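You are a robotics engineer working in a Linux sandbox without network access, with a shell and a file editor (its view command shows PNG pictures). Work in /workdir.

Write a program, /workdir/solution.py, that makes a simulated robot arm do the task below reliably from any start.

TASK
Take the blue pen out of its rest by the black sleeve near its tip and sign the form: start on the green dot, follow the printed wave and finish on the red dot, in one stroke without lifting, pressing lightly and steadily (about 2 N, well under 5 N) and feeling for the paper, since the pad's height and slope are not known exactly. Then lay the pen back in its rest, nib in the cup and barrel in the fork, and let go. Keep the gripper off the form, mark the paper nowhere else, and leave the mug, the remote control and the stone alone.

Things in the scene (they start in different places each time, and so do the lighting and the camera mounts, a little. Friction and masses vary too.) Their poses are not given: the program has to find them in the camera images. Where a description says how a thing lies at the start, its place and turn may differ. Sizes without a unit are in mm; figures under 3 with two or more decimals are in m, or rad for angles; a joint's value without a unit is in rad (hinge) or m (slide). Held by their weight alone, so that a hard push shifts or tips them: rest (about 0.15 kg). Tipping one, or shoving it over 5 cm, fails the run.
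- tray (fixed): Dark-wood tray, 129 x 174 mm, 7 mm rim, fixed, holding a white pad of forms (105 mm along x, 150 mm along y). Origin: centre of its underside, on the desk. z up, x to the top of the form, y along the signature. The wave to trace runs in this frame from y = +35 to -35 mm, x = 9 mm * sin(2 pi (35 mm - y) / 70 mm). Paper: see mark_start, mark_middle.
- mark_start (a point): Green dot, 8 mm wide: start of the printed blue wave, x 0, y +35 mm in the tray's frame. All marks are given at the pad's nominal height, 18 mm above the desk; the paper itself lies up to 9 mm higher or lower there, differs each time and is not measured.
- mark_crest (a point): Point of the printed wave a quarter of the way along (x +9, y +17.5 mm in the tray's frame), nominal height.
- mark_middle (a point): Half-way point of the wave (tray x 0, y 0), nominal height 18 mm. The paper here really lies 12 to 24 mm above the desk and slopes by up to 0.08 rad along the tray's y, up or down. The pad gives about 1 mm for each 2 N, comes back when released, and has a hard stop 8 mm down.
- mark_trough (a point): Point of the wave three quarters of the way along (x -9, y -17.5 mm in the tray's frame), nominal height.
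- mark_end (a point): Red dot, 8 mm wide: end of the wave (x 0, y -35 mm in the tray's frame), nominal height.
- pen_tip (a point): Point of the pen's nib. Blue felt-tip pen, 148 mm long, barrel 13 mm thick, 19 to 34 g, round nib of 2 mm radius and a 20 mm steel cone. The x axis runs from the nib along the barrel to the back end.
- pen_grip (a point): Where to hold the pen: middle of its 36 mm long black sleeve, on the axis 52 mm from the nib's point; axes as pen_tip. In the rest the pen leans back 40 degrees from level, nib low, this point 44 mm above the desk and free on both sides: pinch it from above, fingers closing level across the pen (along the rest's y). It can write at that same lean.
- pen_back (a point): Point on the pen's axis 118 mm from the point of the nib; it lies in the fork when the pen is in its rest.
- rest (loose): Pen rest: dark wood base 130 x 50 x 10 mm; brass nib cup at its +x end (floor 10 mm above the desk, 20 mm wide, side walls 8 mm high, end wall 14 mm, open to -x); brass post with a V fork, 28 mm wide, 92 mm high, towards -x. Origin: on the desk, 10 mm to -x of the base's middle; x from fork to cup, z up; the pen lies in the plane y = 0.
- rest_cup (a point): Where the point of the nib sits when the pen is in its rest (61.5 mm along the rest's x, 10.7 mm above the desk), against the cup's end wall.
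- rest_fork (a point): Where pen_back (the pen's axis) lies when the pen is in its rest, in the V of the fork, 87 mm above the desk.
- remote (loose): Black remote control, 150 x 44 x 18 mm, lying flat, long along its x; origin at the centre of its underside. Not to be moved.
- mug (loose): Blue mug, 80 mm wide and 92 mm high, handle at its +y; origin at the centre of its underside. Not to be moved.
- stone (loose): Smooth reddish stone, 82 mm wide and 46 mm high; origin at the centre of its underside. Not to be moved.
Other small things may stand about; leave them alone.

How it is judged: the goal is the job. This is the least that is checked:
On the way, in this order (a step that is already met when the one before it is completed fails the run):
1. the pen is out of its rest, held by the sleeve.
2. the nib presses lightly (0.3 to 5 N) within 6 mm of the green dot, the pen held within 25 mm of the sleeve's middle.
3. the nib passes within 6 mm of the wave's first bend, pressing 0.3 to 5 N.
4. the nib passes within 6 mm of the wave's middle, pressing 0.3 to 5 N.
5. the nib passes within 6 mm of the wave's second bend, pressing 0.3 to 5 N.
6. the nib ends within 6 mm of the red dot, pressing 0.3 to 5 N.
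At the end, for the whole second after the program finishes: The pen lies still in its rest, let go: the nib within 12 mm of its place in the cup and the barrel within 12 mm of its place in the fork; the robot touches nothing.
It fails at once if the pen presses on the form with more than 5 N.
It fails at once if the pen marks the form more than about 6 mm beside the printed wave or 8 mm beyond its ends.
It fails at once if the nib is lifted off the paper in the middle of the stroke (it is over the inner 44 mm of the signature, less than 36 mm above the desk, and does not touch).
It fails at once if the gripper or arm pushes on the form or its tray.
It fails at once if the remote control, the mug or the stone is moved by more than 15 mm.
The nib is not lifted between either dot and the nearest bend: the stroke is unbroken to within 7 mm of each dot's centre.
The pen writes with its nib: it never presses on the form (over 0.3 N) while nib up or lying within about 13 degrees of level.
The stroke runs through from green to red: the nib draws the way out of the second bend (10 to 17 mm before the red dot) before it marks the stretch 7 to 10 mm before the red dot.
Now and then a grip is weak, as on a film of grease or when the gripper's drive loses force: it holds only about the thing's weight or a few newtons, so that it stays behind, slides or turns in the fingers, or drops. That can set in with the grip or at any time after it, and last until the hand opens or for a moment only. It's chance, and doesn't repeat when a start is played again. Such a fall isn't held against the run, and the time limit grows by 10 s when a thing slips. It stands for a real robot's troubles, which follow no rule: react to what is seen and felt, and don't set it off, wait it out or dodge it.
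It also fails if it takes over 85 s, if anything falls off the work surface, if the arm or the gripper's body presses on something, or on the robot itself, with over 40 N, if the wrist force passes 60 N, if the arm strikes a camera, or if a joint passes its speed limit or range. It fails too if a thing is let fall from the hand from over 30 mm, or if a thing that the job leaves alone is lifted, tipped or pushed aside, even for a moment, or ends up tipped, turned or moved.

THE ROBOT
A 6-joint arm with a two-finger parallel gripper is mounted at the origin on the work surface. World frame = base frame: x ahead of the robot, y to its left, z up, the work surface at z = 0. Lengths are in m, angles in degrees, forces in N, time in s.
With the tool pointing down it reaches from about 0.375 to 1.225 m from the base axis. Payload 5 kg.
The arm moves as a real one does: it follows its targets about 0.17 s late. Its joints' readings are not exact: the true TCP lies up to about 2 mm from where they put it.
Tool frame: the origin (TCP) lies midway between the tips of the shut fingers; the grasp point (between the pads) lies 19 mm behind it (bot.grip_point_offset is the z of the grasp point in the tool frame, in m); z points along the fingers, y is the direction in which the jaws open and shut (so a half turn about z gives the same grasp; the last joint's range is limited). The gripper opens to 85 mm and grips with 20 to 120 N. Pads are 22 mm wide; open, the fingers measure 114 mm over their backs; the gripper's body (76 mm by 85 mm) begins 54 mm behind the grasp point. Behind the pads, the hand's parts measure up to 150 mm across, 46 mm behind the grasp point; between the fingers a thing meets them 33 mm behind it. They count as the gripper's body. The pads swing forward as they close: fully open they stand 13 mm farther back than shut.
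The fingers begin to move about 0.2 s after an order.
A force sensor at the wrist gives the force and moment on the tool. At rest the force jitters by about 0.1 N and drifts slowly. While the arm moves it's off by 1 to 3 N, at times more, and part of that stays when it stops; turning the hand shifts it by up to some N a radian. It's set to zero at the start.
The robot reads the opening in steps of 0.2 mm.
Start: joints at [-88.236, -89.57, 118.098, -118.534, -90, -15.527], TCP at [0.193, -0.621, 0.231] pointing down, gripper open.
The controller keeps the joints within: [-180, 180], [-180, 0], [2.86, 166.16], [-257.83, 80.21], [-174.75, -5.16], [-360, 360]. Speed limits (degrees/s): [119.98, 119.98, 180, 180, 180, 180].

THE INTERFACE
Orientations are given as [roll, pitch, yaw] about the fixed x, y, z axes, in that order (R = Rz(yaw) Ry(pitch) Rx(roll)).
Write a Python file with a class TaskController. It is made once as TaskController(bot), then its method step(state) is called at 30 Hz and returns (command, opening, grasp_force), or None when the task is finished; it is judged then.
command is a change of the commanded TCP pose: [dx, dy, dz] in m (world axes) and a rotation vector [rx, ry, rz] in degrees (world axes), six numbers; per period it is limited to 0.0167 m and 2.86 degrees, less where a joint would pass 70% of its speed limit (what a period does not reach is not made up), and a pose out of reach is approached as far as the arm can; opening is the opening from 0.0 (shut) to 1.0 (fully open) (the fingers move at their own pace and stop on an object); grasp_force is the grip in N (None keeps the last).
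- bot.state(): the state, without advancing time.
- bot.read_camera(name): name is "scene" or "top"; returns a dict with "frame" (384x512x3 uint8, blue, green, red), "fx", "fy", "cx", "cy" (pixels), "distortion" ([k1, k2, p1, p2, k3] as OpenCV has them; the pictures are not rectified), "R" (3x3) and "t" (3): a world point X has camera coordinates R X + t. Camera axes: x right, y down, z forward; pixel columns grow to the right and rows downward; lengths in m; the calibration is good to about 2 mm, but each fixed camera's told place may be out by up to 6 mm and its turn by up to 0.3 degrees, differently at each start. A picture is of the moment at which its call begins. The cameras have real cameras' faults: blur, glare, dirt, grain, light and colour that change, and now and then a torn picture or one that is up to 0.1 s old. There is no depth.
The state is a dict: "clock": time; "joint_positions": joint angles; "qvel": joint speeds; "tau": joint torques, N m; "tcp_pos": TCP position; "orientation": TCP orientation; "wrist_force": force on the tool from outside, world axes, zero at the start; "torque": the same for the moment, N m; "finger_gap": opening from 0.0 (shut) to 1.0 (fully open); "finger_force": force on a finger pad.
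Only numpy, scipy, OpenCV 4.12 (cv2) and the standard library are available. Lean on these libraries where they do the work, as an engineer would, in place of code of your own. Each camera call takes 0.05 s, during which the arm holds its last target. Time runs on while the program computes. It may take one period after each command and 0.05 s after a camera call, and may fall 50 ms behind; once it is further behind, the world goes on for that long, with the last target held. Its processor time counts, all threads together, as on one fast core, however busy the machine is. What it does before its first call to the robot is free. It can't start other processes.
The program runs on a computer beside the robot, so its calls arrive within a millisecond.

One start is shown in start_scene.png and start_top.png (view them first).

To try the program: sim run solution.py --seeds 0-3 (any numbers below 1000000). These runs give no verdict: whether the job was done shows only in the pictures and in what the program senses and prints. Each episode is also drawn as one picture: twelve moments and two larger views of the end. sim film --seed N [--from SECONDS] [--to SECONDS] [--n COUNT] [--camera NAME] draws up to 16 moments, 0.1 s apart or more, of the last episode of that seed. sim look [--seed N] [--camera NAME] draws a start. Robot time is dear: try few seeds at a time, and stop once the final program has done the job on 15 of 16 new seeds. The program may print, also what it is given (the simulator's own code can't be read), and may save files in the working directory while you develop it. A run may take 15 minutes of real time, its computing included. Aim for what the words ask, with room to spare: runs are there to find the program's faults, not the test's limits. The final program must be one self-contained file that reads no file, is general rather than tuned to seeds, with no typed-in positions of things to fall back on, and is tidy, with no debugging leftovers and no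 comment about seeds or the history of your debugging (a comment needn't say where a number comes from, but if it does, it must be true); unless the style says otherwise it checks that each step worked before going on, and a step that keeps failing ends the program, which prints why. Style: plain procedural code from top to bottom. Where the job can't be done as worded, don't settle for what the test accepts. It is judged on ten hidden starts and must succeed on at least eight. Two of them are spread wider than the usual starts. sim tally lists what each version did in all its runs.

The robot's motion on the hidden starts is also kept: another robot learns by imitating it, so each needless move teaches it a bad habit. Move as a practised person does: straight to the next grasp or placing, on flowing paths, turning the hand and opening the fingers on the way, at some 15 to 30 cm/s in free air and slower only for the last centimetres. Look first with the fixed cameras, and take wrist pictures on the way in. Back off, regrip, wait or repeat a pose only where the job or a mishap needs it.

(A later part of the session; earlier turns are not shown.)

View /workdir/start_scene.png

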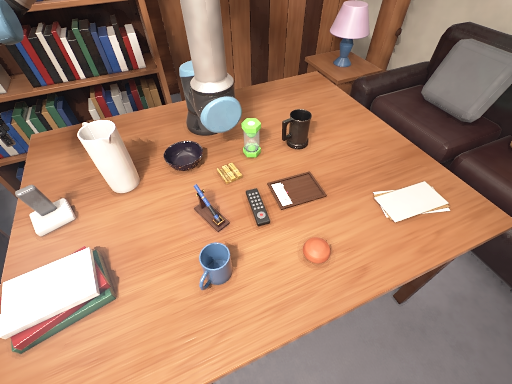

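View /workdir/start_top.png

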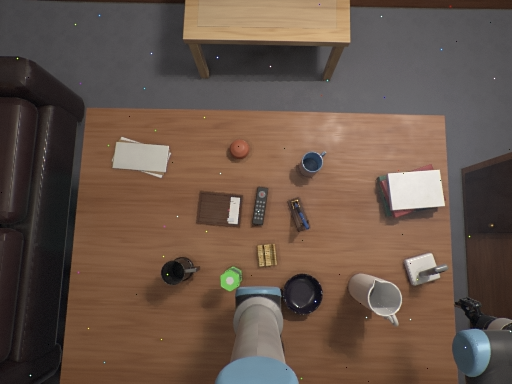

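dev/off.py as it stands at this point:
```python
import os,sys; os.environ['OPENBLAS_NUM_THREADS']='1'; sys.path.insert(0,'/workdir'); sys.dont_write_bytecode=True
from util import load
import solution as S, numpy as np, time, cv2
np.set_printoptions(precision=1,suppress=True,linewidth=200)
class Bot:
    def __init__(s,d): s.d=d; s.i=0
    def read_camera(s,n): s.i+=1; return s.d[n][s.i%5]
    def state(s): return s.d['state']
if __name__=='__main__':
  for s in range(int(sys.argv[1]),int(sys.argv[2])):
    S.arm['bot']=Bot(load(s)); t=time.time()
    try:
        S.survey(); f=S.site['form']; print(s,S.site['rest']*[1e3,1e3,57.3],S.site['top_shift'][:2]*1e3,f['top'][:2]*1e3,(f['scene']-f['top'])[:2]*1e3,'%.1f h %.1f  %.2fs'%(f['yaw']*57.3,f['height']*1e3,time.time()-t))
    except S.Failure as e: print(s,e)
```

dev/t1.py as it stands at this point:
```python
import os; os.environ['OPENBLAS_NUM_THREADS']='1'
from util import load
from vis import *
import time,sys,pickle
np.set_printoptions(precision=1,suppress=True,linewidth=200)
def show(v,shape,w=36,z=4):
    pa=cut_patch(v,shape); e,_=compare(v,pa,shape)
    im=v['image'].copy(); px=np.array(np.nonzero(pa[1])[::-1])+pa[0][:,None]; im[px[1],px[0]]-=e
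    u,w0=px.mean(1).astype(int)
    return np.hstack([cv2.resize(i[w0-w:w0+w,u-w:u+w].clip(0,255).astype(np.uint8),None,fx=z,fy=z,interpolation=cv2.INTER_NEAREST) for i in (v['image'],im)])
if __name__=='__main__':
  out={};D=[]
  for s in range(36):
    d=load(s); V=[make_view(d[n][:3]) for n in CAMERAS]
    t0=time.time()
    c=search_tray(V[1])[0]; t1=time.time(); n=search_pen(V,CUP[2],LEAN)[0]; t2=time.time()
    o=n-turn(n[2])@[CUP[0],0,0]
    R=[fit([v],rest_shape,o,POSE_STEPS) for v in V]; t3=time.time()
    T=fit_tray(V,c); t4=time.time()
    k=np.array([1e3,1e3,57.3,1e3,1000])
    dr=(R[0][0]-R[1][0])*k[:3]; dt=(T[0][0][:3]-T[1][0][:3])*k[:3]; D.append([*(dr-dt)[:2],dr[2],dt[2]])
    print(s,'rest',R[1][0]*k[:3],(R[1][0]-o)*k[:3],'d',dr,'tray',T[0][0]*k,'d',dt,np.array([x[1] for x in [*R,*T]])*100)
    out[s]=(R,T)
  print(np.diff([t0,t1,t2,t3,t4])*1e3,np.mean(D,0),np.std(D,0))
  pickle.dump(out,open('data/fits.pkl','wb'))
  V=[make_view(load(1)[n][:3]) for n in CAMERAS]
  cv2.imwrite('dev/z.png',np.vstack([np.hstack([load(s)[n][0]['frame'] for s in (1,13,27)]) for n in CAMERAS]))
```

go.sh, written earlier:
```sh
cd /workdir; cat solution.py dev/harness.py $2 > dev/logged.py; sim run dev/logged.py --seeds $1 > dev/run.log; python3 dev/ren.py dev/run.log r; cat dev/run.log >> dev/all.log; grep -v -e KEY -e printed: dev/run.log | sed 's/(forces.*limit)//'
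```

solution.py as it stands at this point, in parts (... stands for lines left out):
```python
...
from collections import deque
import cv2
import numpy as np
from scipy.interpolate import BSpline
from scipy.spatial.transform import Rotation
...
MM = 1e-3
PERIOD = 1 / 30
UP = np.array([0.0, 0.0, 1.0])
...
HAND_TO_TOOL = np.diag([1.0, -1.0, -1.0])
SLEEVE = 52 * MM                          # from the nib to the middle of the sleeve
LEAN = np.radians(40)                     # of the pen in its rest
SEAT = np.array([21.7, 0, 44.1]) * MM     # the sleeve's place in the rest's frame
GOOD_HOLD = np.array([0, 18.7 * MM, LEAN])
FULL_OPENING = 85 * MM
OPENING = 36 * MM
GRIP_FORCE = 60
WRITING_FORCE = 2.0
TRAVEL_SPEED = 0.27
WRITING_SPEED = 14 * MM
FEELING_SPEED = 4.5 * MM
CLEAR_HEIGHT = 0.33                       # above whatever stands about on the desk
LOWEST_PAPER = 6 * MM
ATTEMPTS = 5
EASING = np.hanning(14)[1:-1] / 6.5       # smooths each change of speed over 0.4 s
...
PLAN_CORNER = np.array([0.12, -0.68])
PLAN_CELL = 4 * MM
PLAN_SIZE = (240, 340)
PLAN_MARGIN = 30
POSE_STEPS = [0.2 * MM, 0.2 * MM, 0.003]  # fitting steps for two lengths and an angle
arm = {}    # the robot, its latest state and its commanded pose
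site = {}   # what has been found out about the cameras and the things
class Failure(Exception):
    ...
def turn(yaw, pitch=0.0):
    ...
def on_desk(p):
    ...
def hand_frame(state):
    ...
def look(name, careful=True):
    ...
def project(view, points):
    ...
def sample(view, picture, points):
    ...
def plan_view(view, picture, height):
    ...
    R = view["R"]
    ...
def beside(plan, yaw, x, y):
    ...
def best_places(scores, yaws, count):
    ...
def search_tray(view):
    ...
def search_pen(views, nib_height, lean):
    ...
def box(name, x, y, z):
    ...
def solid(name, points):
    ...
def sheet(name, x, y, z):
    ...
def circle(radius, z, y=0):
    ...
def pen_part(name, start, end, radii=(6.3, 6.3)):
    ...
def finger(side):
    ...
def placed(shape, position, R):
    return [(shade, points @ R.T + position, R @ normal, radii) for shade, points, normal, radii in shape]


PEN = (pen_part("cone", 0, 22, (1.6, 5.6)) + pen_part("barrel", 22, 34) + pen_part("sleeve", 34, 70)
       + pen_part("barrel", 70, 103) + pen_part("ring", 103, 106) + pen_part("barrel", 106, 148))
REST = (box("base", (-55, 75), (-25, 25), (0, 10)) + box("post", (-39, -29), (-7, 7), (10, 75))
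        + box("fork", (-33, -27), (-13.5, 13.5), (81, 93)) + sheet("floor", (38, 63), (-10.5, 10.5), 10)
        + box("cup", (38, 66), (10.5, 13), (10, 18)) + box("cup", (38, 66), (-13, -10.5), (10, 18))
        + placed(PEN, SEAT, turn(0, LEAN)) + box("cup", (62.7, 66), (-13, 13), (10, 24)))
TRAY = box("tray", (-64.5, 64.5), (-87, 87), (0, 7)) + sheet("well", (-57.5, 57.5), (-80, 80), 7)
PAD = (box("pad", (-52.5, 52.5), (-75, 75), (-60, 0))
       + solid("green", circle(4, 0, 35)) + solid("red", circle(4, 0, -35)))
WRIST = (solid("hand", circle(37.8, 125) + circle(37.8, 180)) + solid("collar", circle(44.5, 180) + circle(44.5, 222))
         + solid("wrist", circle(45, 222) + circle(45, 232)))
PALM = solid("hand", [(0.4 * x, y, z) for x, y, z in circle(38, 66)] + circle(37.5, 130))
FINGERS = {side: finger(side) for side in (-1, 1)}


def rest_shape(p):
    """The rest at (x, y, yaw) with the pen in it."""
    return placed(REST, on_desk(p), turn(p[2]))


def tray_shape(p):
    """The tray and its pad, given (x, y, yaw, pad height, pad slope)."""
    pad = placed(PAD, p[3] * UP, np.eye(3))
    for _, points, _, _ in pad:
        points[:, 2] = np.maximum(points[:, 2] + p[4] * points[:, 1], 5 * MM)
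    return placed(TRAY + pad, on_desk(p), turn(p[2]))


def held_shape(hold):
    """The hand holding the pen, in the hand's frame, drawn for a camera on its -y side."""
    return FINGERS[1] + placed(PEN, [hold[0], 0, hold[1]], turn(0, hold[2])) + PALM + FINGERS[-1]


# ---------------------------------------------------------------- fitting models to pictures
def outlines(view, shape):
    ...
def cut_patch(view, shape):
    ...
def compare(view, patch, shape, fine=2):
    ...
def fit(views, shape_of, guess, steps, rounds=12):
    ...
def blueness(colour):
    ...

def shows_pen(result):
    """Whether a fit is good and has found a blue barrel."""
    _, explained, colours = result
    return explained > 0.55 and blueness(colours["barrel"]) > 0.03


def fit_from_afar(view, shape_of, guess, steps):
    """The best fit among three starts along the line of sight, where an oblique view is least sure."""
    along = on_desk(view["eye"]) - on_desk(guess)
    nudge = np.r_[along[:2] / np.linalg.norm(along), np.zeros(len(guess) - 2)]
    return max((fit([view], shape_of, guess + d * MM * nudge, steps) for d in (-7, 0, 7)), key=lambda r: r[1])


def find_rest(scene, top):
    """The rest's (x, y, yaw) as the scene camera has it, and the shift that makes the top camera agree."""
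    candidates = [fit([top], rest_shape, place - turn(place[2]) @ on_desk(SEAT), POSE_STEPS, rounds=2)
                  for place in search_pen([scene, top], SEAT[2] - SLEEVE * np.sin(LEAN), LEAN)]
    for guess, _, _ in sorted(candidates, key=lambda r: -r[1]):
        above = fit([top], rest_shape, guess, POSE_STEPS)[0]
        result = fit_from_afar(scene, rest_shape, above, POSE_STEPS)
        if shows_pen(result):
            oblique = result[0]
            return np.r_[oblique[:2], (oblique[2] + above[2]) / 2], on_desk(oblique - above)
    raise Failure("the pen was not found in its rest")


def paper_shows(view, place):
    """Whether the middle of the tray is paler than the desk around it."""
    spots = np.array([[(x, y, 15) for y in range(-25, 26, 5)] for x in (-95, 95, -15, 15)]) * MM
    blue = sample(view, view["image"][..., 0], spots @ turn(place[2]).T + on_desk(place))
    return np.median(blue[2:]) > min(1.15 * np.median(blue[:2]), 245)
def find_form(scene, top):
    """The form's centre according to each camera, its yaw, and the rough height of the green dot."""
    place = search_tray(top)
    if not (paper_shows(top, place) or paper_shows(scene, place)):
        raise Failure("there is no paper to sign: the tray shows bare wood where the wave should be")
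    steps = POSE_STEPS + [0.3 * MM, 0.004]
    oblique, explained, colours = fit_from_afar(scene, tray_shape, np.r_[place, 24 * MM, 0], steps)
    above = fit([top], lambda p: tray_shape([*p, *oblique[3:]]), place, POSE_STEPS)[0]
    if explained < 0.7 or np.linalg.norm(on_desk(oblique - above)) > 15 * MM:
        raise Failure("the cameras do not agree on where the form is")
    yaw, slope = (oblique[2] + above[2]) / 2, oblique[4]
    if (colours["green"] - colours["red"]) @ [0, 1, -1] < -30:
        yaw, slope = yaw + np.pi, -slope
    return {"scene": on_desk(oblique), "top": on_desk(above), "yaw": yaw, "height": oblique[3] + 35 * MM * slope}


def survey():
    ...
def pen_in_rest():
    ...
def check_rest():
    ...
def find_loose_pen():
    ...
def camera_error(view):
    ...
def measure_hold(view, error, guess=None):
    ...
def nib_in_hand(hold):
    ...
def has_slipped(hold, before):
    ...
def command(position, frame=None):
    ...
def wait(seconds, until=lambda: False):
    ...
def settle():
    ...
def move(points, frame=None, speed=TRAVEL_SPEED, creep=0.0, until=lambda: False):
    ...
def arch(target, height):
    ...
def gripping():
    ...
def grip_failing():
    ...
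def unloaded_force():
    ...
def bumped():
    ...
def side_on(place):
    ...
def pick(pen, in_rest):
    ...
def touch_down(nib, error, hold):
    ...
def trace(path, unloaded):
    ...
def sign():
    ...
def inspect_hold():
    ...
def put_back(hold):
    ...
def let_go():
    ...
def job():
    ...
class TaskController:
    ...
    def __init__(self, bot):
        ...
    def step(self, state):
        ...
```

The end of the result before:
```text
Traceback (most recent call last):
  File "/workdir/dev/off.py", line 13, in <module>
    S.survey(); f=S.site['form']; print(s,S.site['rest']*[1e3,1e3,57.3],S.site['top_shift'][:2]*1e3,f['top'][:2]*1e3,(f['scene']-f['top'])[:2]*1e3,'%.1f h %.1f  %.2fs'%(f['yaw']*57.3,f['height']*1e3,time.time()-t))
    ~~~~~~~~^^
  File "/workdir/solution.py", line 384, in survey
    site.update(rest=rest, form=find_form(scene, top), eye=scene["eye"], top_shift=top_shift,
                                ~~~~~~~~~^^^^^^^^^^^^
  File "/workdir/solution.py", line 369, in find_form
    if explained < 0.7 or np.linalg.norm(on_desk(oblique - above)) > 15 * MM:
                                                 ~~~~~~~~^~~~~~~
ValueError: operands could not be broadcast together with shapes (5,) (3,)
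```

```bash
cd /workdir; sed -i 's/np.linalg.norm(on_desk(oblique - above)) > 15/np.linalg.norm(oblique[:2] - above[:2]) > 15/' solution.py; python3 dev/off.py 0 36
cat > dev/a4.py <<'E'
from off import *
for s in (0,1,8,30,6,34,32):
    L=load(s,'r'); R,T=L['fits']; sh=S.on_desk(R[0][0]-R[1][0]); S.site['error']=sh/2; o=[]
    for k in ('pre','open','hover','end'):
        st,c=L['pics'][k]; S.arm['bot']=Bot({'scene':(c['scene']*5)[:5],'state':st}); v=S.look('scene'); t=time.time(); e=S.camera_error(v); o.append(e[:2]*1e3)
        if s in (30,6,34,32) and k in ('hover','end'): o.append(S.measure_hold(v,e)*[1e3,1e3,57.3])
    print(s,*o,round(time.time()-t,2))
E
python3 dev/a4.py
```

```text
0 [ 582.3 -195.2   -7.7] [-11.8  -1. ] [527.5 183.8] [ 4.4 -0.4] -16.8 h 36.4  1.19s
1 [436.6 256.   15.4] [  6.3 -10.6] [ 527.5 -106.4] [1.2 1.4] 15.5 h 27.8  1.04s
2 [ 615.4 -141.     1.7] [-7.9  3.1] [542.5 167.8] [ 3.9 -3.4] -14.0 h 27.9  0.99s
3 [399.5 213.5  12.7] [-0.6  1.2] [ 408.6 -176.6] [2.9 3.4] 2.8 h 28.7  0.75s
4 [ 552.6 -104.8   -0. ] [-3.4  0.5] [494.4 303.3] [-0.8  2.9] -14.6 h 28.8  0.93s
5 [424.9 220.4 -18.5] [-2.3 -2.1] [ 399.7 -250.9] [ 3.5 -1.7] -7.4 h 20.6  0.97s
6 [ 517.  -212.7    6.7] [-0.   3.2] [525.3 189.9] [ 3.  -0.1] -4.2 h 17.1  0.91s
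7 [470.7 117.9  -9.5] [-1.5  5.1] [ 542.1 -242.6] [-1.5 -1.1] -9.5 h 28.6  0.91s
8 there is no paper to sign: the tray shows bare wood where the wave should be
9 [572.8 181.4  31.3] [-12.1   1. ] [ 455.5 -271.8] [ 8.3 -0.3] 9.5 h 29.5  0.98s
10 [ 435.7 -282.3   22.6] [2.6 3.5] [560.7 183.3] [-1.5  0.9] -12.2 h 27.5  1.06s
11 [ 426.5 -274.5  -10.6] [ 0.1 -2.8] [475.3 112.1] [ 3.1 -0.6] -16.1 h 26.0  0.95s
12 [553.2 295.8 -26.3] [ 3.  -5.9] [ 417.3 -157.8] [3.2 2.4] -11.0 h 23.5  1.05s
13 [560.6 277.4 -16.3] [-6.2 -3.6] [ 487.1 -278.4] [-1.1  2.6] -8.3 h 25.1  1.00s
14 there is no paper to sign: the tray shows bare wood where the wave should be
15 [ 564.3 -322.9  -25.3] [ 0.5 -2.4] [504.6 144.4] [ 1.8 -1.8] -15.7 h 21.1  1.01s
16 [435.1 249.4  34.3] [6.3 4.9] [ 529.5 -235. ] [1.4 6. ] -5.3 h 27.2  0.89s
17 [ 610.9 -190.6   -2.3] [ 7.2 -5.7] [588.6 215.9] [ 1.1 -0.9] -4.4 h 26.9  0.98s
18 there is no paper to sign: the tray shows bare wood where the wave should be
19 [420.9 151.1  12. ] [-8.8 -2.4] [ 499.6 -137.5] [ 4.4 -2.6] -14.9 h 32.5  0.91s
20 [483.3 136.1  23. ] [-0.9 -0.8] [ 553.1 -188.9] [2.4 4.7] 0.7 h 29.2  1.04s
21 [ 448.2 -112.4  -14.9] [-8.3 -4.9] [555.6 182. ] [-1.2 -0.4] -14.1 h 29.5  1.04s
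22 [533.8 164.2  -5.5] [-2.9  3.8] [ 507.2 -164.2] [0.8 1.5] 5.4 h 30.2  0.94s
23 there is no paper to sign: the tray shows bare wood where the wave should be
24 [536.7 144.7  -6.8] [ 4.9 -8.1] [ 478.8 -141.1] [1.  1.7] 0.4 h 21.6  1.09s
25 [ 524.4 -185.5   31.3] [ 4.7 -3. ] [511.4  60.2] [ 1.1 -0.6] -4.5 h 27.2  1.06s
26 there is no paper to sign: the tray shows bare wood where the wave should be
27 [508.1 286.  -24.7] [0.2 4.6] [ 645.1 -245.8] [-0.5  2.4] -6.0 h 18.3  1.05s
28 [ 585.6 -303.4    9.2] [1.8 0.5] [462.9 226.7] [ 3.5 -1.5] -15.9 h 28.9  1.23s
29 [ 505.5 -177.7  -20.2] [ 6.6 -3.1] [513.6 308.8] [ 3.7 -1.2] -8.2 h 24.6  1.05s
30 there is no paper to sign: the tray shows bare wood where the wave should be
31 [594.6 131.7 -39.6] [-12.4   0.6] [ 514.  -199.6] [ 1.6 -3.8] -0.9 h 26.0  1.07s
32 [517.7  95.7  14.2] [-5.5 -8.3] [ 564.  -156.5] [ 6.4 -2.2] -6.0 h 28.4  1.08s
33 [599.8 280.4  -5.8] [-2.1 -0.1] [ 520.3 -210.3] [1.3 0.5] -8.7 h 27.4  0.84s
34 [ 536.4 -186.1    9.2] [0.4 2.3] [463.4 231.9] [-1.   2.4] 5.3 h 18.3  0.90s
35 [563.2 105.7  20.3] [16.2 -1.9] [ 494.8 -236.3] [-10.7  -3.9] 15.3 h 35.5  1.29s
0 [-8.7 -1.9] [-7.4 -1.9] [-11.    6.5] [-11.3   5.4] 0.02
1 [ 1.6 -1.3] [ 1.2 -0.6] [ 2.4 -1.2] [ 2.1 -1.4] 0.02
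8 [4.7 0.8] [4.6 0.6] [ 8.5 -3.2] [ 8. -2.] 0.01
30 [0.4 4.1] [0.1 3.4] [3.  2.8] [-0.1 12.2 34.5] [2.5 3.3] [-0.9 12.3 33.7] 0.1
6 [-1.1  0.8] [-0.3  0.5] [-2.7  2.7] [ 0.5 15.5 42.8] [-1.5  4. ] [-2.8 12.9 40.3] 0.09
34 [-2.3 -0.3] [-1.4  0.1] [-5.1  2.7] [ 0.5 15.5 40.6] [-4.8  2. ] [ 0.6 14.2 40.7] 0.14
32 [-8.6  3.2] [-8.4  3. ] [-9.4  0.8] [-0.2 13.6 39.9] [-8.9  0.1] [-0.7 13.1 39.8] 0.13
```

```bash
cd /workdir; cat > dev/a5.py <<'E'
from off import *
from solution import *
def ts(p):
    pad = placed(PAD, p[3] * UP, np.eye(3))
    for shade, points, _, _ in pad:
        points[:, 2] = np.maximum(points[:, 2] + p[4] * points[:, 1], 4 * MM)
        if shade[0]=='pad': points[:,:2]+=p[5]*np.sign(points[:,:2])
    return placed(TRAY + pad, on_desk(p), turn(p[2]))
D=[]
for s in range(36):
    if s in (8,14,18,23,26,30): continue
    arm['bot']=Bot(load(s)); sc,top=look('scene'),look('top'); place=search_tray(top)
    al=on_desk(sc['eye'])-on_desk(place); al/=np.linalg.norm(al)
    R=[fit([sc],ts,np.r_[place+d*MM*al,.024,0,0],POSE_STEPS+[.0003,.004,.0001],rounds=20) for d in (-7,0,7)]
    b=max(R,key=lambda r:r[1])[0]
    c=sorted([fit([top], rest_shape, pl - turn(pl[2]) @ on_desk(SEAT), POSE_STEPS, rounds=2) for pl in search_pen([sc, top], .0107, LEAN)],key=lambda r:-r[1])[0][0]
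    Q=[fit([top],rest_shape,c+turn(c[2])@[d*MM,0,0],POSE_STEPS) for d in (-10,0,10)]
    Z=[fit([sc],rest_shape,max(Q,key=lambda r:r[1])[0]+d*MM*al,POSE_STEPS) for d in (-7,0,7)]
    print(s,np.array([r[0][3] for r in R])*1e3,np.array([r[1] for r in R])*100,b[4:]*1e3,'rest top',np.array([r[0][0] for r in Q])*1e3,np.array([r[1] for r in Q])*100,'sc',np.array([r[0][0] for r in Z])*1e3,np.array([r[1] for r in Z])*100,'%.2f'%blueness(max(Z,key=lambda r:r[1])[2]['barrel']))
E
python3 dev/a5.py
```

```text
0 [29.1 29.2 34.1] [97.5 97.5 97.3] [53.1  1.4] rest top [592.4 594.1 596. ] [90.9 91.5 89.4] sc [582.9 587.2 590.2] [88.5 81.1 78.9] 0.22
1 [10.2 27.6 26.5] [95.8 97.  94.7] [4.2 0.1] rest top [428.3 430.3 433.7] [87.7 90.3 86.6] sc [436.4 436.6 436.7] [87.8 87.9 87.8] 0.13
2 [27.8 27.9 27.9] [97.4 97.4 97.4] [-7.1  0.4] rest top [622.8 623.3 629. ] [85.8 89.4 82.8] sc [615.4 615.9 618. ] [88.9 87.8 84.7] 0.12
3 [26.9 26.9 27. ] [98.2 98.2 98.1] [-6.5  0.7] rest top [398.2 400.2 400.4] [87.6 88.6 88.3] sc [399.2 399.5 399.7] [78.5 78.6 78.7] 0.12
4 [27.9 28.1 40. ] [97.2 96.8 95.3] [-2.1  1. ] rest top [552.4 556.  566. ] [93.6 95.2 89.2] sc [552.6 552.6 553.2] [91.3 91.4 90.8] 0.14
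5 [22.1 22.1 27.8] [97.5 97.4 97.2] [-38.5   0.8] rest top [426.9 427.2 431.1] [89.9 89.7 84.7] sc [424.9 424.9 424.8] [92.6 92.5 92.4] 0.17
6 [28.1 18.9 19. ] [92.6 96.8 96.8] [-63.6   0.9] rest top [516.6 517.  521. ] [92.2 92.4 88.4] sc [517.  517.  517.1] [87.6 87.7 87.6] 0.07
7 [28.  27.8 27.1] [97.1 97.1 97.1] [3.6 0. ] rest top [470.6 472.2 473. ] [90.2 93.1 92.4] sc [468.4 470.7 473.3] [71.3 74.6 70.6] 0.15
9 [21.9 28.3 28.3] [97.4 97.2 97.1] [32.6  0.7] rest top [584.7 584.9 588.9] [87.6 87.8 83.9] sc [572.8 572.8 590.9] [88.5 88.5 67. ] 0.07
10 [28.1 34.5 46.5] [95.6 95.5 95.3] [-21.9   0.4] rest top [432.7 433.1 440.8] [89.3 89.5 77.3] sc [435.7 435.7 435.8] [91.5 91.4 90.4] 0.17
11 [27.  27.1 27.1] [93.8 93.8 93.8] [-37.5   0.2] rest top [423.8 426.4 436.4] [80.9 82.1 78.6] sc [426.6 426.6 426.6] [90.2 90.2 90.2] 0.10
12 [18.3 21.5 21.6] [94.  96.5 95.8] [18.8  1.2] rest top [548.3 550.3 550.4] [83.6 80.  80. ] sc [553.  553.1 555.3] [75.4 75.5 66.3] 0.09
13 [26.4 33.3 40.4] [98.1 97.6 97. ] [-34.8   0.2] rest top [565.1 566.9 568.9] [78.9 85.4 80.5] sc [560.6 560.6 562.4] [92.3 92.4 88.2] 0.17
15 [20.6 20.6 20.6] [97.5 97.5 97.5] [-22.5   0.5] rest top [563.8 563.8 569.8] [88.5 88.4 77.5] sc [564.3 564.3 564.3] [90.6 90.5 90.8] 0.18
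16 [11.7 11.8 26.4] [95.7 95.7 96.6] [25.6 -0.1] rest top [428.2 428.9 432.5] [88.3 88.3 83. ] sc [435.2 435.1 435.2] [91. 91. 91.] 0.16
17 [31.8 27.1 27.1] [83.9 96.2 96.2] [-13.    0.8] rest top [601.7 603.7 608.7] [87.9 87.9 78.2] sc [597.2 610.9 610.8] [57.7 88.5 88.5] 0.13
19 [26.6 33.  33. ] [96.8 96.2 96.2] [-9.3  1.6] rest top [429.4 429.7 430.8] [92.8 92.7 91.9] sc [420.9 420.9 420.9] [94.9 94.9 94.9] 0.24
20 [28.2 28.2 28.2] [96.7 96.7 96.7] [-2.   0.2] rest top [480.  484.2 486.2] [84.3 81.2 80.3] sc [483.2 483.2 483.5] [88.5 88.5 88.4] 0.20
21 [26.8 26.8 26.8] [94.8 94.8 94.8] [-14.   -0.4] rest top [456.  456.4 457.9] [90.6 90.9 90.8] sc [448.2 448.7 448.3] [79.3 82.1 83.4] 0.15
22 [27.2 27.2 27.3] [97.9 97.9 97.9] [34.6  0.6] rest top [534.1 536.7 546.1] [85.2 91.7 77.2] sc [533.6 533.7 533.7] [83.4 83.4 83.4] 0.11
24 [19.9 19.9 19.9] [96.7 96.7 96.7] [28.1  0.3] rest top [531.  531.8 536.5] [88.1 87.8 80.4] sc [536.5 536.6 536.6] [92.8 92.7 92.8] 0.16
25 [ 6.5 25.8 25.8] [95.2 97.2 97.2] [2.6 0.4] rest top [519.6 519.6 529. ] [88.6 88.6 71. ] sc [525.7 524.4 524.4] [85.7 90.3 90.3] 0.18
27 [18.5 18.5 12.1] [98.  98.  93.4] [-44.4   0.4] rest top [507.9 507.9 511.5] [91.8 91.8 85. ] sc [508.1 508.2 508.2] [91.4 91.4 91.4] 0.15
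28 [26.9 26.9 27. ] [98.7 98.7 98.7] [-7.2  0.7] rest top [583.5 583.8 588.6] [91.9 92.1 85.7] sc [585.7 585.6 585.6] [86.5 87.3 87.3] 0.16
29 [ 6.  28.7 22.3] [93.4 91.  96.4] [10.   0.8] rest top [498.1 498.9 505.1] [86.6 85.9 75.9] sc [503.  505.5 505.5] [81.5 91.  91. ] 0.06
31 [29.2 29.2 29.3] [95.1 95.1 95.1] [10.2  0.5] rest top [607.  606.9 607.9] [87.3 87.5 86.4] sc [594.3 599.1 606.4] [89.7 75.5 63.8] 0.19
32 [23.5 29.7 30.1] [97.5 97.1 97.1] [-55.   1.] rest top [516.4 523.2 524.9] [76.1 80.2 79.3] sc [517.6 517.6 517.7] [91.6 91.6 91.6] 0.17
33 [27.7 28.  28. ] [95.8 95.8 95.8] [-17.7   0. ] rest top [601.  601.9 607.3] [93.7 93.5 87.8] sc [599.8 599.8 599.8] [94. 94. 94.] 0.20
34 [20. 20. 20.] [96.1 96.1 96.1] [-78.1   1. ] rest top [534.6 535.9 536.6] [91.4 91.8 90.9] sc [536.4 536.4 536.4] [89.6 89.6 89.6] 0.12
35 [28.2 28.2 33.6] [95.9 95.9 94.6] [54.   0.6] rest top [534.  546.9 558.5] [84.9 83.3 85.5] sc [563.2 563.4 563.6] [94.9 94.9 94.8] 0.10
```

```bash
cd /workdir; cat > dev/ed.py <<'E'
def edit(*pairs):
    s=open('/workdir/solution.py').read()
    for a,b in pairs:
        assert s.count(a)==1,(s.count(a),a); s=s.replace(a,b)
    open('/workdir/solution.py','w').write(s)
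def func(name,text):
    s=open('/workdir/solution.py').read(); a=s.index('\ndef %s('%name)+1; b=s.index('\n\n\n',a)
    open('/workdir/solution.py','w').write(s[:a]+text.strip('\n')+s[b:] if text else s[:a]+s[b+3:])
E
cd dev; python3 - <<'E'
from ed import *
func('tray_shape','''
def tray_shape(p):
    """The tray and its pad, given (x, y, yaw, pad height, pad slope, how far the white blooms)."""
    pad = placed(PAD, p[3] * UP, np.eye(3))
    for _, points, _, _ in pad:
        points[:, 2] = np.maximum(points[:, 2] + p[4] * points[:, 1], 4 * MM)
        points[:, :2] *= 1 + p[5] / (np.array([52.5, 75]) * MM)
    return placed(TRAY + pad, on_desk(p), turn(p[2]))
''')
func('fit_from_afar','''
def best_fit(view, shape_of, guesses, steps):
    """The best of several fits, started at each guess and a little before and behind it."""
    results = []
    for guess in guesses:
        ahead = np.r_[np.cos(guess[2]), np.sin(guess[2]), np.zeros(len(guess) - 2)]
        results += [fit([view], shape_of, guess + d * MM * ahead, steps) for d in (-8, 0, 8)]
    return max(results, key=lambda result: result[1])
''')
func('find_rest','''
def find_rest(scene, top):
    """The rest's (x, y, yaw) as the scene camera has it, and the shift that makes the top camera agree."""
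    candidates = [fit([top, scene], rest_shape, place - turn(place[2]) @ on_desk(SEAT), POSE_STEPS, rounds=2)
                  for place in search_pen([scene, top], SEAT[2] - SLEEVE * np.sin(LEAN), LEAN)]
    for guess, _, _ in sorted(candidates, key=lambda result: -result[1]):
        result = best_fit(scene, rest_shape, [guess], POSE_STEPS)
        if shows_pen(result):
            oblique = result[0]
            above = best_fit(top, rest_shape, [guess, oblique], POSE_STEPS)[0]
            return np.r_[oblique[:2], (oblique[2] + above[2]) / 2], on_desk(oblique - above)
    raise Failure("the pen was not found in its rest")
''')
edit(("[0.3 * MM, 0.004]","[0.3 * MM, 0.004, 0.1 * MM]"),("fit_from_afar(scene, tray_shape, np.r_[place, 24 * MM, 0], steps)","best_fit(scene, tray_shape, [np.r_[place, 24 * MM, 0, 0.5 * MM]], steps)"),
('blueness(colours["barrel"]) > 0.03','blueness(colours["barrel"]) > 0'),
("circle(37.8, 180)) + solid(\"collar\", circle(44.5, 180) + circle(44.5, 222))","circle(37.8, 183)) + solid(\"collar\", circle(44.5, 183) + circle(44.5, 226))"),("circle(45, 222) + circle(45, 232)","circle(45, 226) + circle(45, 236)"))
E
cd ..; python3 dev/off.py 0 36; bash dev/go.sh 2,9,10,12,13,27,31,35
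```

```text
0 [ 582.2 -195.1   -7.8] [-12.5  -0.6] [527.2 185. ] [0.6 1.7] -16.8 h 30.9  1.68s
1 [436.6 256.   15.4] [  6.3 -10.7] [ 527.5 -106.4] [1.3 1.3] 15.5 h 27.9  1.76s
2 [ 615.4 -141.     2.1] [-7.7  3. ] [542.7 168.1] [-0.8 -0.7] -13.9 h 21.9  1.53s
3 [399.6 213.5  12.7] [0.6 1.2] [ 409.9 -176.5] [0.4 3.1] 2.8 h 26.8  1.64s
4 [ 552.6 -104.8   -0.1] [-3.1  0.6] [494.5 303. ] [-1.8  3.8] -14.5 h 27.8  1.58s
5 [424.9 220.5 -18.5] [-2. -2.] [ 400.  -250.4] [ 3.  -2.1] -7.5 h 20.6  1.64s
6 [ 517.  -212.6    6.6] [0.1 3.2] [524.9 189.6] [3.2 0.1] -4.1 h 16.7  1.83s
7 [470.7 117.9  -9.5] [-1.3  5.1] [ 541.9 -242.6] [-2.1 -0.7] -9.5 h 27.1  1.83s
8 there is no paper to sign: the tray shows bare wood where the wave should be
9 [572.8 181.4  31.3] [-12.2   0.9] [ 455.5 -272.6] [ 2.8 -0.1] 9.4 h 23.2  1.69s
10 [ 435.7 -282.3   22.6] [2.6 3.5] [560.6 183. ] [-1.2  1.1] -12.1 h 27.7  1.87s
11 [ 426.5 -274.5  -11. ] [ 2.2 -2.8] [477.3 112. ] [ 0.9 -0.5] -16.0 h 25.7  1.47s
12 [552.8 296.  -27.2] [ 4.5 -6.8] [ 419.  -158.1] [0.7 2.7] -11.1 h 22.3  1.80s
13 [560.6 277.4 -16.4] [-6.1 -3.5] [ 487.3 -278.3] [-1.5  2.4] -8.4 h 25.2  1.87s
14 there is no paper to sign: the tray shows bare wood where the wave should be
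15 [ 564.4 -322.8  -25.3] [ 0.5 -2.4] [504.7 144.4] [ 0.8 -1.4] -15.6 h 19.9  1.89s
16 [435.2 249.3  34.5] [7.  4.9] [ 530.4 -234.8] [0.5 5.8] -5.3 h 27.2  1.63s
17 [ 610.9 -190.6   -2.2] [ 7.8 -5.5] [588.9 215.4] [ 0.7 -0.4] -4.4 h 26.7  1.97s
18 there is no paper to sign: the tray shows bare wood where the wave should be
19 [420.9 151.1  11.9] [-8.5 -2.4] [ 499.8 -138.2] [-1.4 -1.2] -14.9 h 26.3  1.66s
20 [483.4 136.1  22.8] [2.3 0.3] [ 556.3 -187.7] [-1.4  3.6] 0.7 h 28.2  1.95s
21 [ 448.2 -112.4  -15. ] [-8.4 -4.8] [555.1 181.8] [-1.3  0.5] -14.1 h 27.9  1.83s
22 [533.7 164.2  -5.5] [-2.9  3.8] [ 507.2 -164.2] [-0.1  1.6] 5.4 h 28.5  1.81s
23 there is no paper to sign: the tray shows bare wood where the wave should be
24 [536.6 144.7  -6.8] [ 4.9 -8.2] [ 478.9 -140.7] [0.4 1.6] 0.4 h 20.9  1.90s
25 [ 524.4 -185.5   31.3] [ 4.8 -3. ] [511.4  60.1] [ 0.4 -0.2] -4.5 h 26.0  1.88s
26 there is no paper to sign: the tray shows bare wood where the wave should be
27 [508.2 285.9 -24.7] [0.3 4.6] [ 645.1 -245.7] [-1.2  2.6] -6.0 h 16.3  1.88s
28 [ 585.7 -303.3    9.4] [1.9 0.6] [462.9 226.7] [ 2.2 -0.5] -15.9 h 26.7  1.79s
29 [ 505.5 -177.7  -20.1] [ 7.4 -3.5] [514.6 308.5] [1.7 0.3] -8.1 h 22.7  1.84s
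30 there is no paper to sign: the tray shows bare wood where the wave should be
31 [593.9 131.3 -40.2] [-12.9   0.2] [ 513.6 -199.7] [ 1.2 -3.7] -0.9 h 25.2  1.91s
32 [517.7  95.7  14.5] [-4.9 -8.1] [ 564.8 -157. ] [ 0.4 -1. ] -6.1 h 21.6  1.79s
33 [599.8 280.4  -5.7] [-1.2 -0.3] [ 521.3 -210.6] [0.2 0.7] -8.7 h 27.1  1.51s
34 [ 536.4 -186.1    9. ] [0.8 2.4] [463.6 231.9] [-1.3  2.6] 5.4 h 17.3  1.73s
35 [563.5 105.8  20.6] [-0.4 -7.5] [ 478.2 -242.6] [1.2 2.1] 15.3 h 30.2  1.92s
seed 2: ran (24.43 s, 1.55 s of it while the program computed)
  peaks : {'wrist_N': 2.25, 'joint_speed': 0.23}
      5.5 camera_error [1.4 1.4 0. ]
    0.0-6.8 pick True nibz 10.8
      9.2 camera_error [-0.2 -0.7  0. ]
      9.3 measure_hold [ 3.1 23.  40.2]
      11.3 measure_hold [ 4.7 21.1 39.7]
      11.9 measure_hold [ 4.3 20.4 40.5]
    10.2-11.9 touch_down -0.2756310462411962 nibz 23.1
    signed, pressing 2.0 N (1.4 to 2.9 N)
    11.9-18.9 trace True nibz 22.1
    6.8-18.9 sign True nibz 22.1
    18.9-21.6 put_back None nibz 13.0
    21.6-23.0 let_go None nibz 169.3
      23.1 check_rest True
    the pen is back in its rest
    form h 21.9
    force drops [(21.9, 0)]
seed 9: ran (26.59 s, 1.29 s of it while the program computed)
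  peaks : {'wrist_N': 2.18, 'joint_speed': 0.36}
      6.2 camera_error [-4.6  2.7  0. ]
    0.0-7.5 pick True nibz 10.8
      10.4 camera_error [-1.6  1.9  0. ]
      10.4 measure_hold [-1.6 18.8 40.7]
      12.7 measure_hold [-1.3 18.2 40.9]
    11.3-13.0 touch_down -0.5493982351635981 nibz 24.3
    signed, pressing 1.9 N (1.3 to 2.6 N)
    13.0-20.1 trace True nibz 21.0
    7.5-20.1 sign True nibz 21.0
    20.1-23.8 put_back None nibz 13.0
    23.8-25.1 let_go None nibz 169.2
      25.3 check_rest True
    the pen is back in its rest
    form h 23.2
    force drops [(24.0, 0)]
seed 10: ran (23.15 s, 1.47 s of it while the program computed)
  peaks : {'wrist_N': 2.5, 'joint_speed': 0.28}
      4.8 camera_error [2.4 4.5 0. ]
    0.0-6.0 pick True nibz 10.7
      8.9 camera_error [1.7 3.2 0. ]
      9.0 measure_hold [ 3.6 18.9 40.8]
    9.9-11.1 touch_down -0.27451856511606165 nibz 29.4
    signed, pressing 2.0 N (1.1 to 2.6 N)
    11.1-17.2 trace True nibz 29.1
    6.0-17.2 sign True nibz 29.1
    17.2-20.4 put_back None nibz 13.0
    20.4-21.7 let_go None nibz 169.2
      21.9 check_rest True
    the pen is back in its rest
    form h 27.5
    force drops [(20.6, 0)]
seed 12: ran (26.44 s, 1.54 s of it while the program computed)
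  peaks : {'wrist_N': 2.08, 'joint_speed': 0.61}
      6.7 camera_error [ 7.7 -6.2  0. ]
    0.0-8.0 pick True nibz 10.7
      10.8 camera_error [8.8 0.9 0. ]
      10.9 measure_hold [ 2.9 17.5 40.5]
      13.0 measure_hold [ 1.8 17.4 41. ]
    11.8-13.4 touch_down -0.1833064468374713 nibz 24.0
    signed, pressing 1.9 N (1.3 to 2.6 N)
    13.4-20.0 trace True nibz 21.5
    8.0-20.0 sign True nibz 21.5
    20.0-23.7 put_back None nibz 13.0
    23.7-25.0 let_go None nibz 169.2
      25.1 check_rest True
    the pen is back in its rest
    form h 22.3
    force drops [(23.9, 0)]
seed 13: ran (26.17 s, 1.85 s of it while the program computed)
  peaks : {'wrist_N': 2.91, 'joint_speed': 0.54}
      6.9 camera_error [-2.  -0.7  0. ]
    0.0-8.2 pick True nibz 10.7
      11.3 camera_error [-1.9  1.5  0. ]
      11.4 measure_hold [-1.6 18.1 40.3]
    12.3-13.3 touch_down -0.15470664378926965 nibz 29.6
    signed, pressing 2.0 N (1.0 to 2.8 N)
    13.3-19.4 trace True nibz 29.2
    8.2-19.4 sign True nibz 29.2
    19.4-23.3 put_back None nibz 13.0
    23.3-24.7 let_go None nibz 169.2
      24.8 check_rest True
    the pen is back in its rest
    form h 25.2
    force drops [(23.6, 0)]
seed 27: ran (27.59 s, 1.74 s of it while the program computed)
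  peaks : {'wrist_N': 2.98, 'joint_speed': 0.56}
      6.8 camera_error [ 6.3 -1.7  0. ]
    0.0-8.0 pick True nibz 10.8
      11.1 camera_error [6.6 3.  0. ]
      11.2 measure_hold [ 2.4 20.3 39.4]
      12.2 measure_hold [ 2.3 20.8 39.1]
      12.7 measure_hold [ 1.9 19.9 39.6]
      13.3 measure_hold [ 1.9 19.6 39.8]
      13.9 measure_hold [ 2.2 19.5 39.6]
    12.2-14.1 touch_down -0.2502781853183537 nibz 17.1
    signed, pressing 2.2 N (1.4 to 3.0 N)
    14.1-20.9 trace True nibz 20.5
    8.0-20.9 sign True nibz 20.5
    20.9-24.8 put_back None nibz 13.0
    24.8-26.1 let_go None nibz 169.2
      26.3 check_rest True
    the pen is back in its rest
    form h 16.3
    force drops [(25.0, 0)]
seed 31: ran (25.94 s, 1.74 s of it while the program computed)
  peaks : {'wrist_N': 2.37, 'joint_speed': 0.63}
      6.4 camera_error [-4.7  0.2  0. ]
    0.0-7.6 pick True nibz 10.7
      10.2 camera_error [-3.9 -1.2  0. ]
      10.2 measure_hold [-1.8 17.7 39.9]
      12.9 measure_hold [-2.4 16.6 40.5]
    11.1-13.2 touch_down -0.2667965641268828 nibz 24.5
    signed, pressing 2.0 N (1.2 to 2.5 N)
    13.2-19.9 trace True nibz 22.5
    7.6-19.9 sign True nibz 22.5
    19.9-23.1 put_back None nibz 13.0
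    23.1-24.4 let_go None nibz 169.3
      24.6 check_rest True
    the pen is back in its rest
    form h 25.2
    force drops [(23.3, 0)]
seed 35: ran (23.99 s, 1.24 s of it while the program computed)
  peaks : {'wrist_N': 2.28, 'joint_speed': 0.43}
      5.9 camera_error [ 2.9 -4.5  0. ]
    0.0-7.1 pick True nibz 10.7
      9.6 camera_error [ 1.  -4.2  0. ]
      9.7 measure_hold [-0.9 18.2 40.7]
    10.5-11.7 touch_down -0.30828215409152343 nibz 29.7
    signed, pressing 2.0 N (1.1 to 2.5 N)
    11.7-17.9 trace True nibz 29.2
    7.1-17.9 sign True nibz 29.2
    17.9-21.1 put_back None nibz 13.0
    21.1-22.5 let_go None nibz 169.2
      22.6 check_rest True
    the pen is back in its rest
    form h 30.3
    force drops [(21.4, 0)]
seed 2 drawn, picture: /workdir/pics/film_51_2.png
seed 9 drawn, picture: /workdir/pics/film_51_9.png
seed 10 drawn, picture: /workdir/pics/film_51_10.png
seed 12 drawn, picture: /workdir/pics/film_51_12.png
seed 13 drawn, picture: /workdir/pics/film_51_13.png
seed 27 drawn, picture: /workdir/pics/film_51_27.png
seed 31 drawn, picture: /workdir/pics/film_51_31.png
seed 35 drawn, picture: /workdir/pics/film_51_35.png
8 run
```

```bash
cd /workdir; cat > dev/a6.py <<'E'
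from off import *
from solution import *
import t1
rows=[];A=[]
for s in map(int,sys.argv[1].split(',')):
    L=load(s,'r'); ce=[c for c in L['calls'] if c[0]=='camera_error']
    _,v,st=L['looks'][ce[1][1]]; v['image']=v['image'].astype(np.float32); e=ce[1][3]; F=hand_frame(st); o=st['tcp_pos']; f=L['site']['form']
    az=on_desk(v['eye']-o); Rz=turn(np.arctan2(az[1],az[0]))
    eh=on_desk(fit([v],lambda p:placed(held_shape(GOOD_HOLD)+WRIST,o+on_desk(p),F),e[:2],[.0003]*2)[0])
    j=fit([v],lambda p:placed(held_shape(p[2:])+WRIST,o+on_desk(p),F),np.r_[e[:2],GOOD_HOLD],[.0003]*2+POSE_STEPS)[0]
    sh=lambda p:placed(FINGERS[1]+placed(PEN,F.T@on_desk(p)+[0,0,.0187],turn(0,LEAN))+PALM+FINGERS[-1],o+eh,F)
    d=fit([v],sh,[0,0],[.0003]*2)[0]; ep=eh+on_desk(d)
    used=(f['scene']-e+f['top']-ce[0][3])/2
    a=np.array([(x@Rz)[:2]*1e3 for x in (eh-e,ep-e,(f['scene']-e)-(f['top']-ce[0][3]),used+ep-f['scene'])]); A.append(a)
    print(s,'hand,pen,A-B,nib-dot',*a,(j[2:]-GOOD_HOLD)*[1e3,1e3,57.3])
    rows.append(t1.show(v,sh(d)+placed(WRIST,o+e,F),58,4))
print(np.mean(A,0).ravel(),np.std(A,0).ravel())
cv2.imwrite('dev/z.png',np.vstack([np.hstack(rows[i:i+2]) for i in (0,2,4)]))
E
python3 dev/a6.py 2,9,10,12,13,27,31,35
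```

View /workdir/dev/z.png

```text
2 hand,pen,A-B,nib-dot [-2.9  1.5] [-3.3  2.7] [-0.3  1.7] [-3.1  1.9] [1.7 2.  0.6]
9 hand,pen,A-B,nib-dot [-0.3 -0. ] [-1.  -1.3] [-0.3  0.6] [-0.8 -1.6] [-1.9 -0.5  0.7]
10 hand,pen,A-B,nib-dot [-1.5  0.5] [-2.8  0. ] [-1.9  1.5] [-1.8 -0.7] [-0.4  1.4 -0.1]
12 hand,pen,A-B,nib-dot [-0.9  0.2] [0.8 1.8] [-0.1 -4.4] [0.9 4. ] [ 2.9 -2.1  0.5]
13 hand,pen,A-B,nib-dot [ 0.1 -0.6] [-0.3 -1.4] [-1.1  0.2] [ 0.2 -1.6] [-1.1 -1.   0.3]
27 hand,pen,A-B,nib-dot [-0.6  0.5] [-0.4  1.6] [-1.7 -1.9] [0.4 2.5] [ 2.   1.  -0.6]
31 hand,pen,A-B,nib-dot [-0.3 -0.6] [-0.5 -1.8] [ 0.3 -2.3] [-0.7 -0.7] [-1.5 -1.5 -0.1]
35 hand,pen,A-B,nib-dot [-0.6 -0.2] [-0.5 -0.9] [2.9 2.2] [-2. -2.] [-0.8 -1.6  0.5]
[-0.9  0.1 -1.   0.1 -0.3 -0.3 -0.9  0.2] [0.9 0.7 1.3 1.6 1.4 2.2 1.3 2.1]
```

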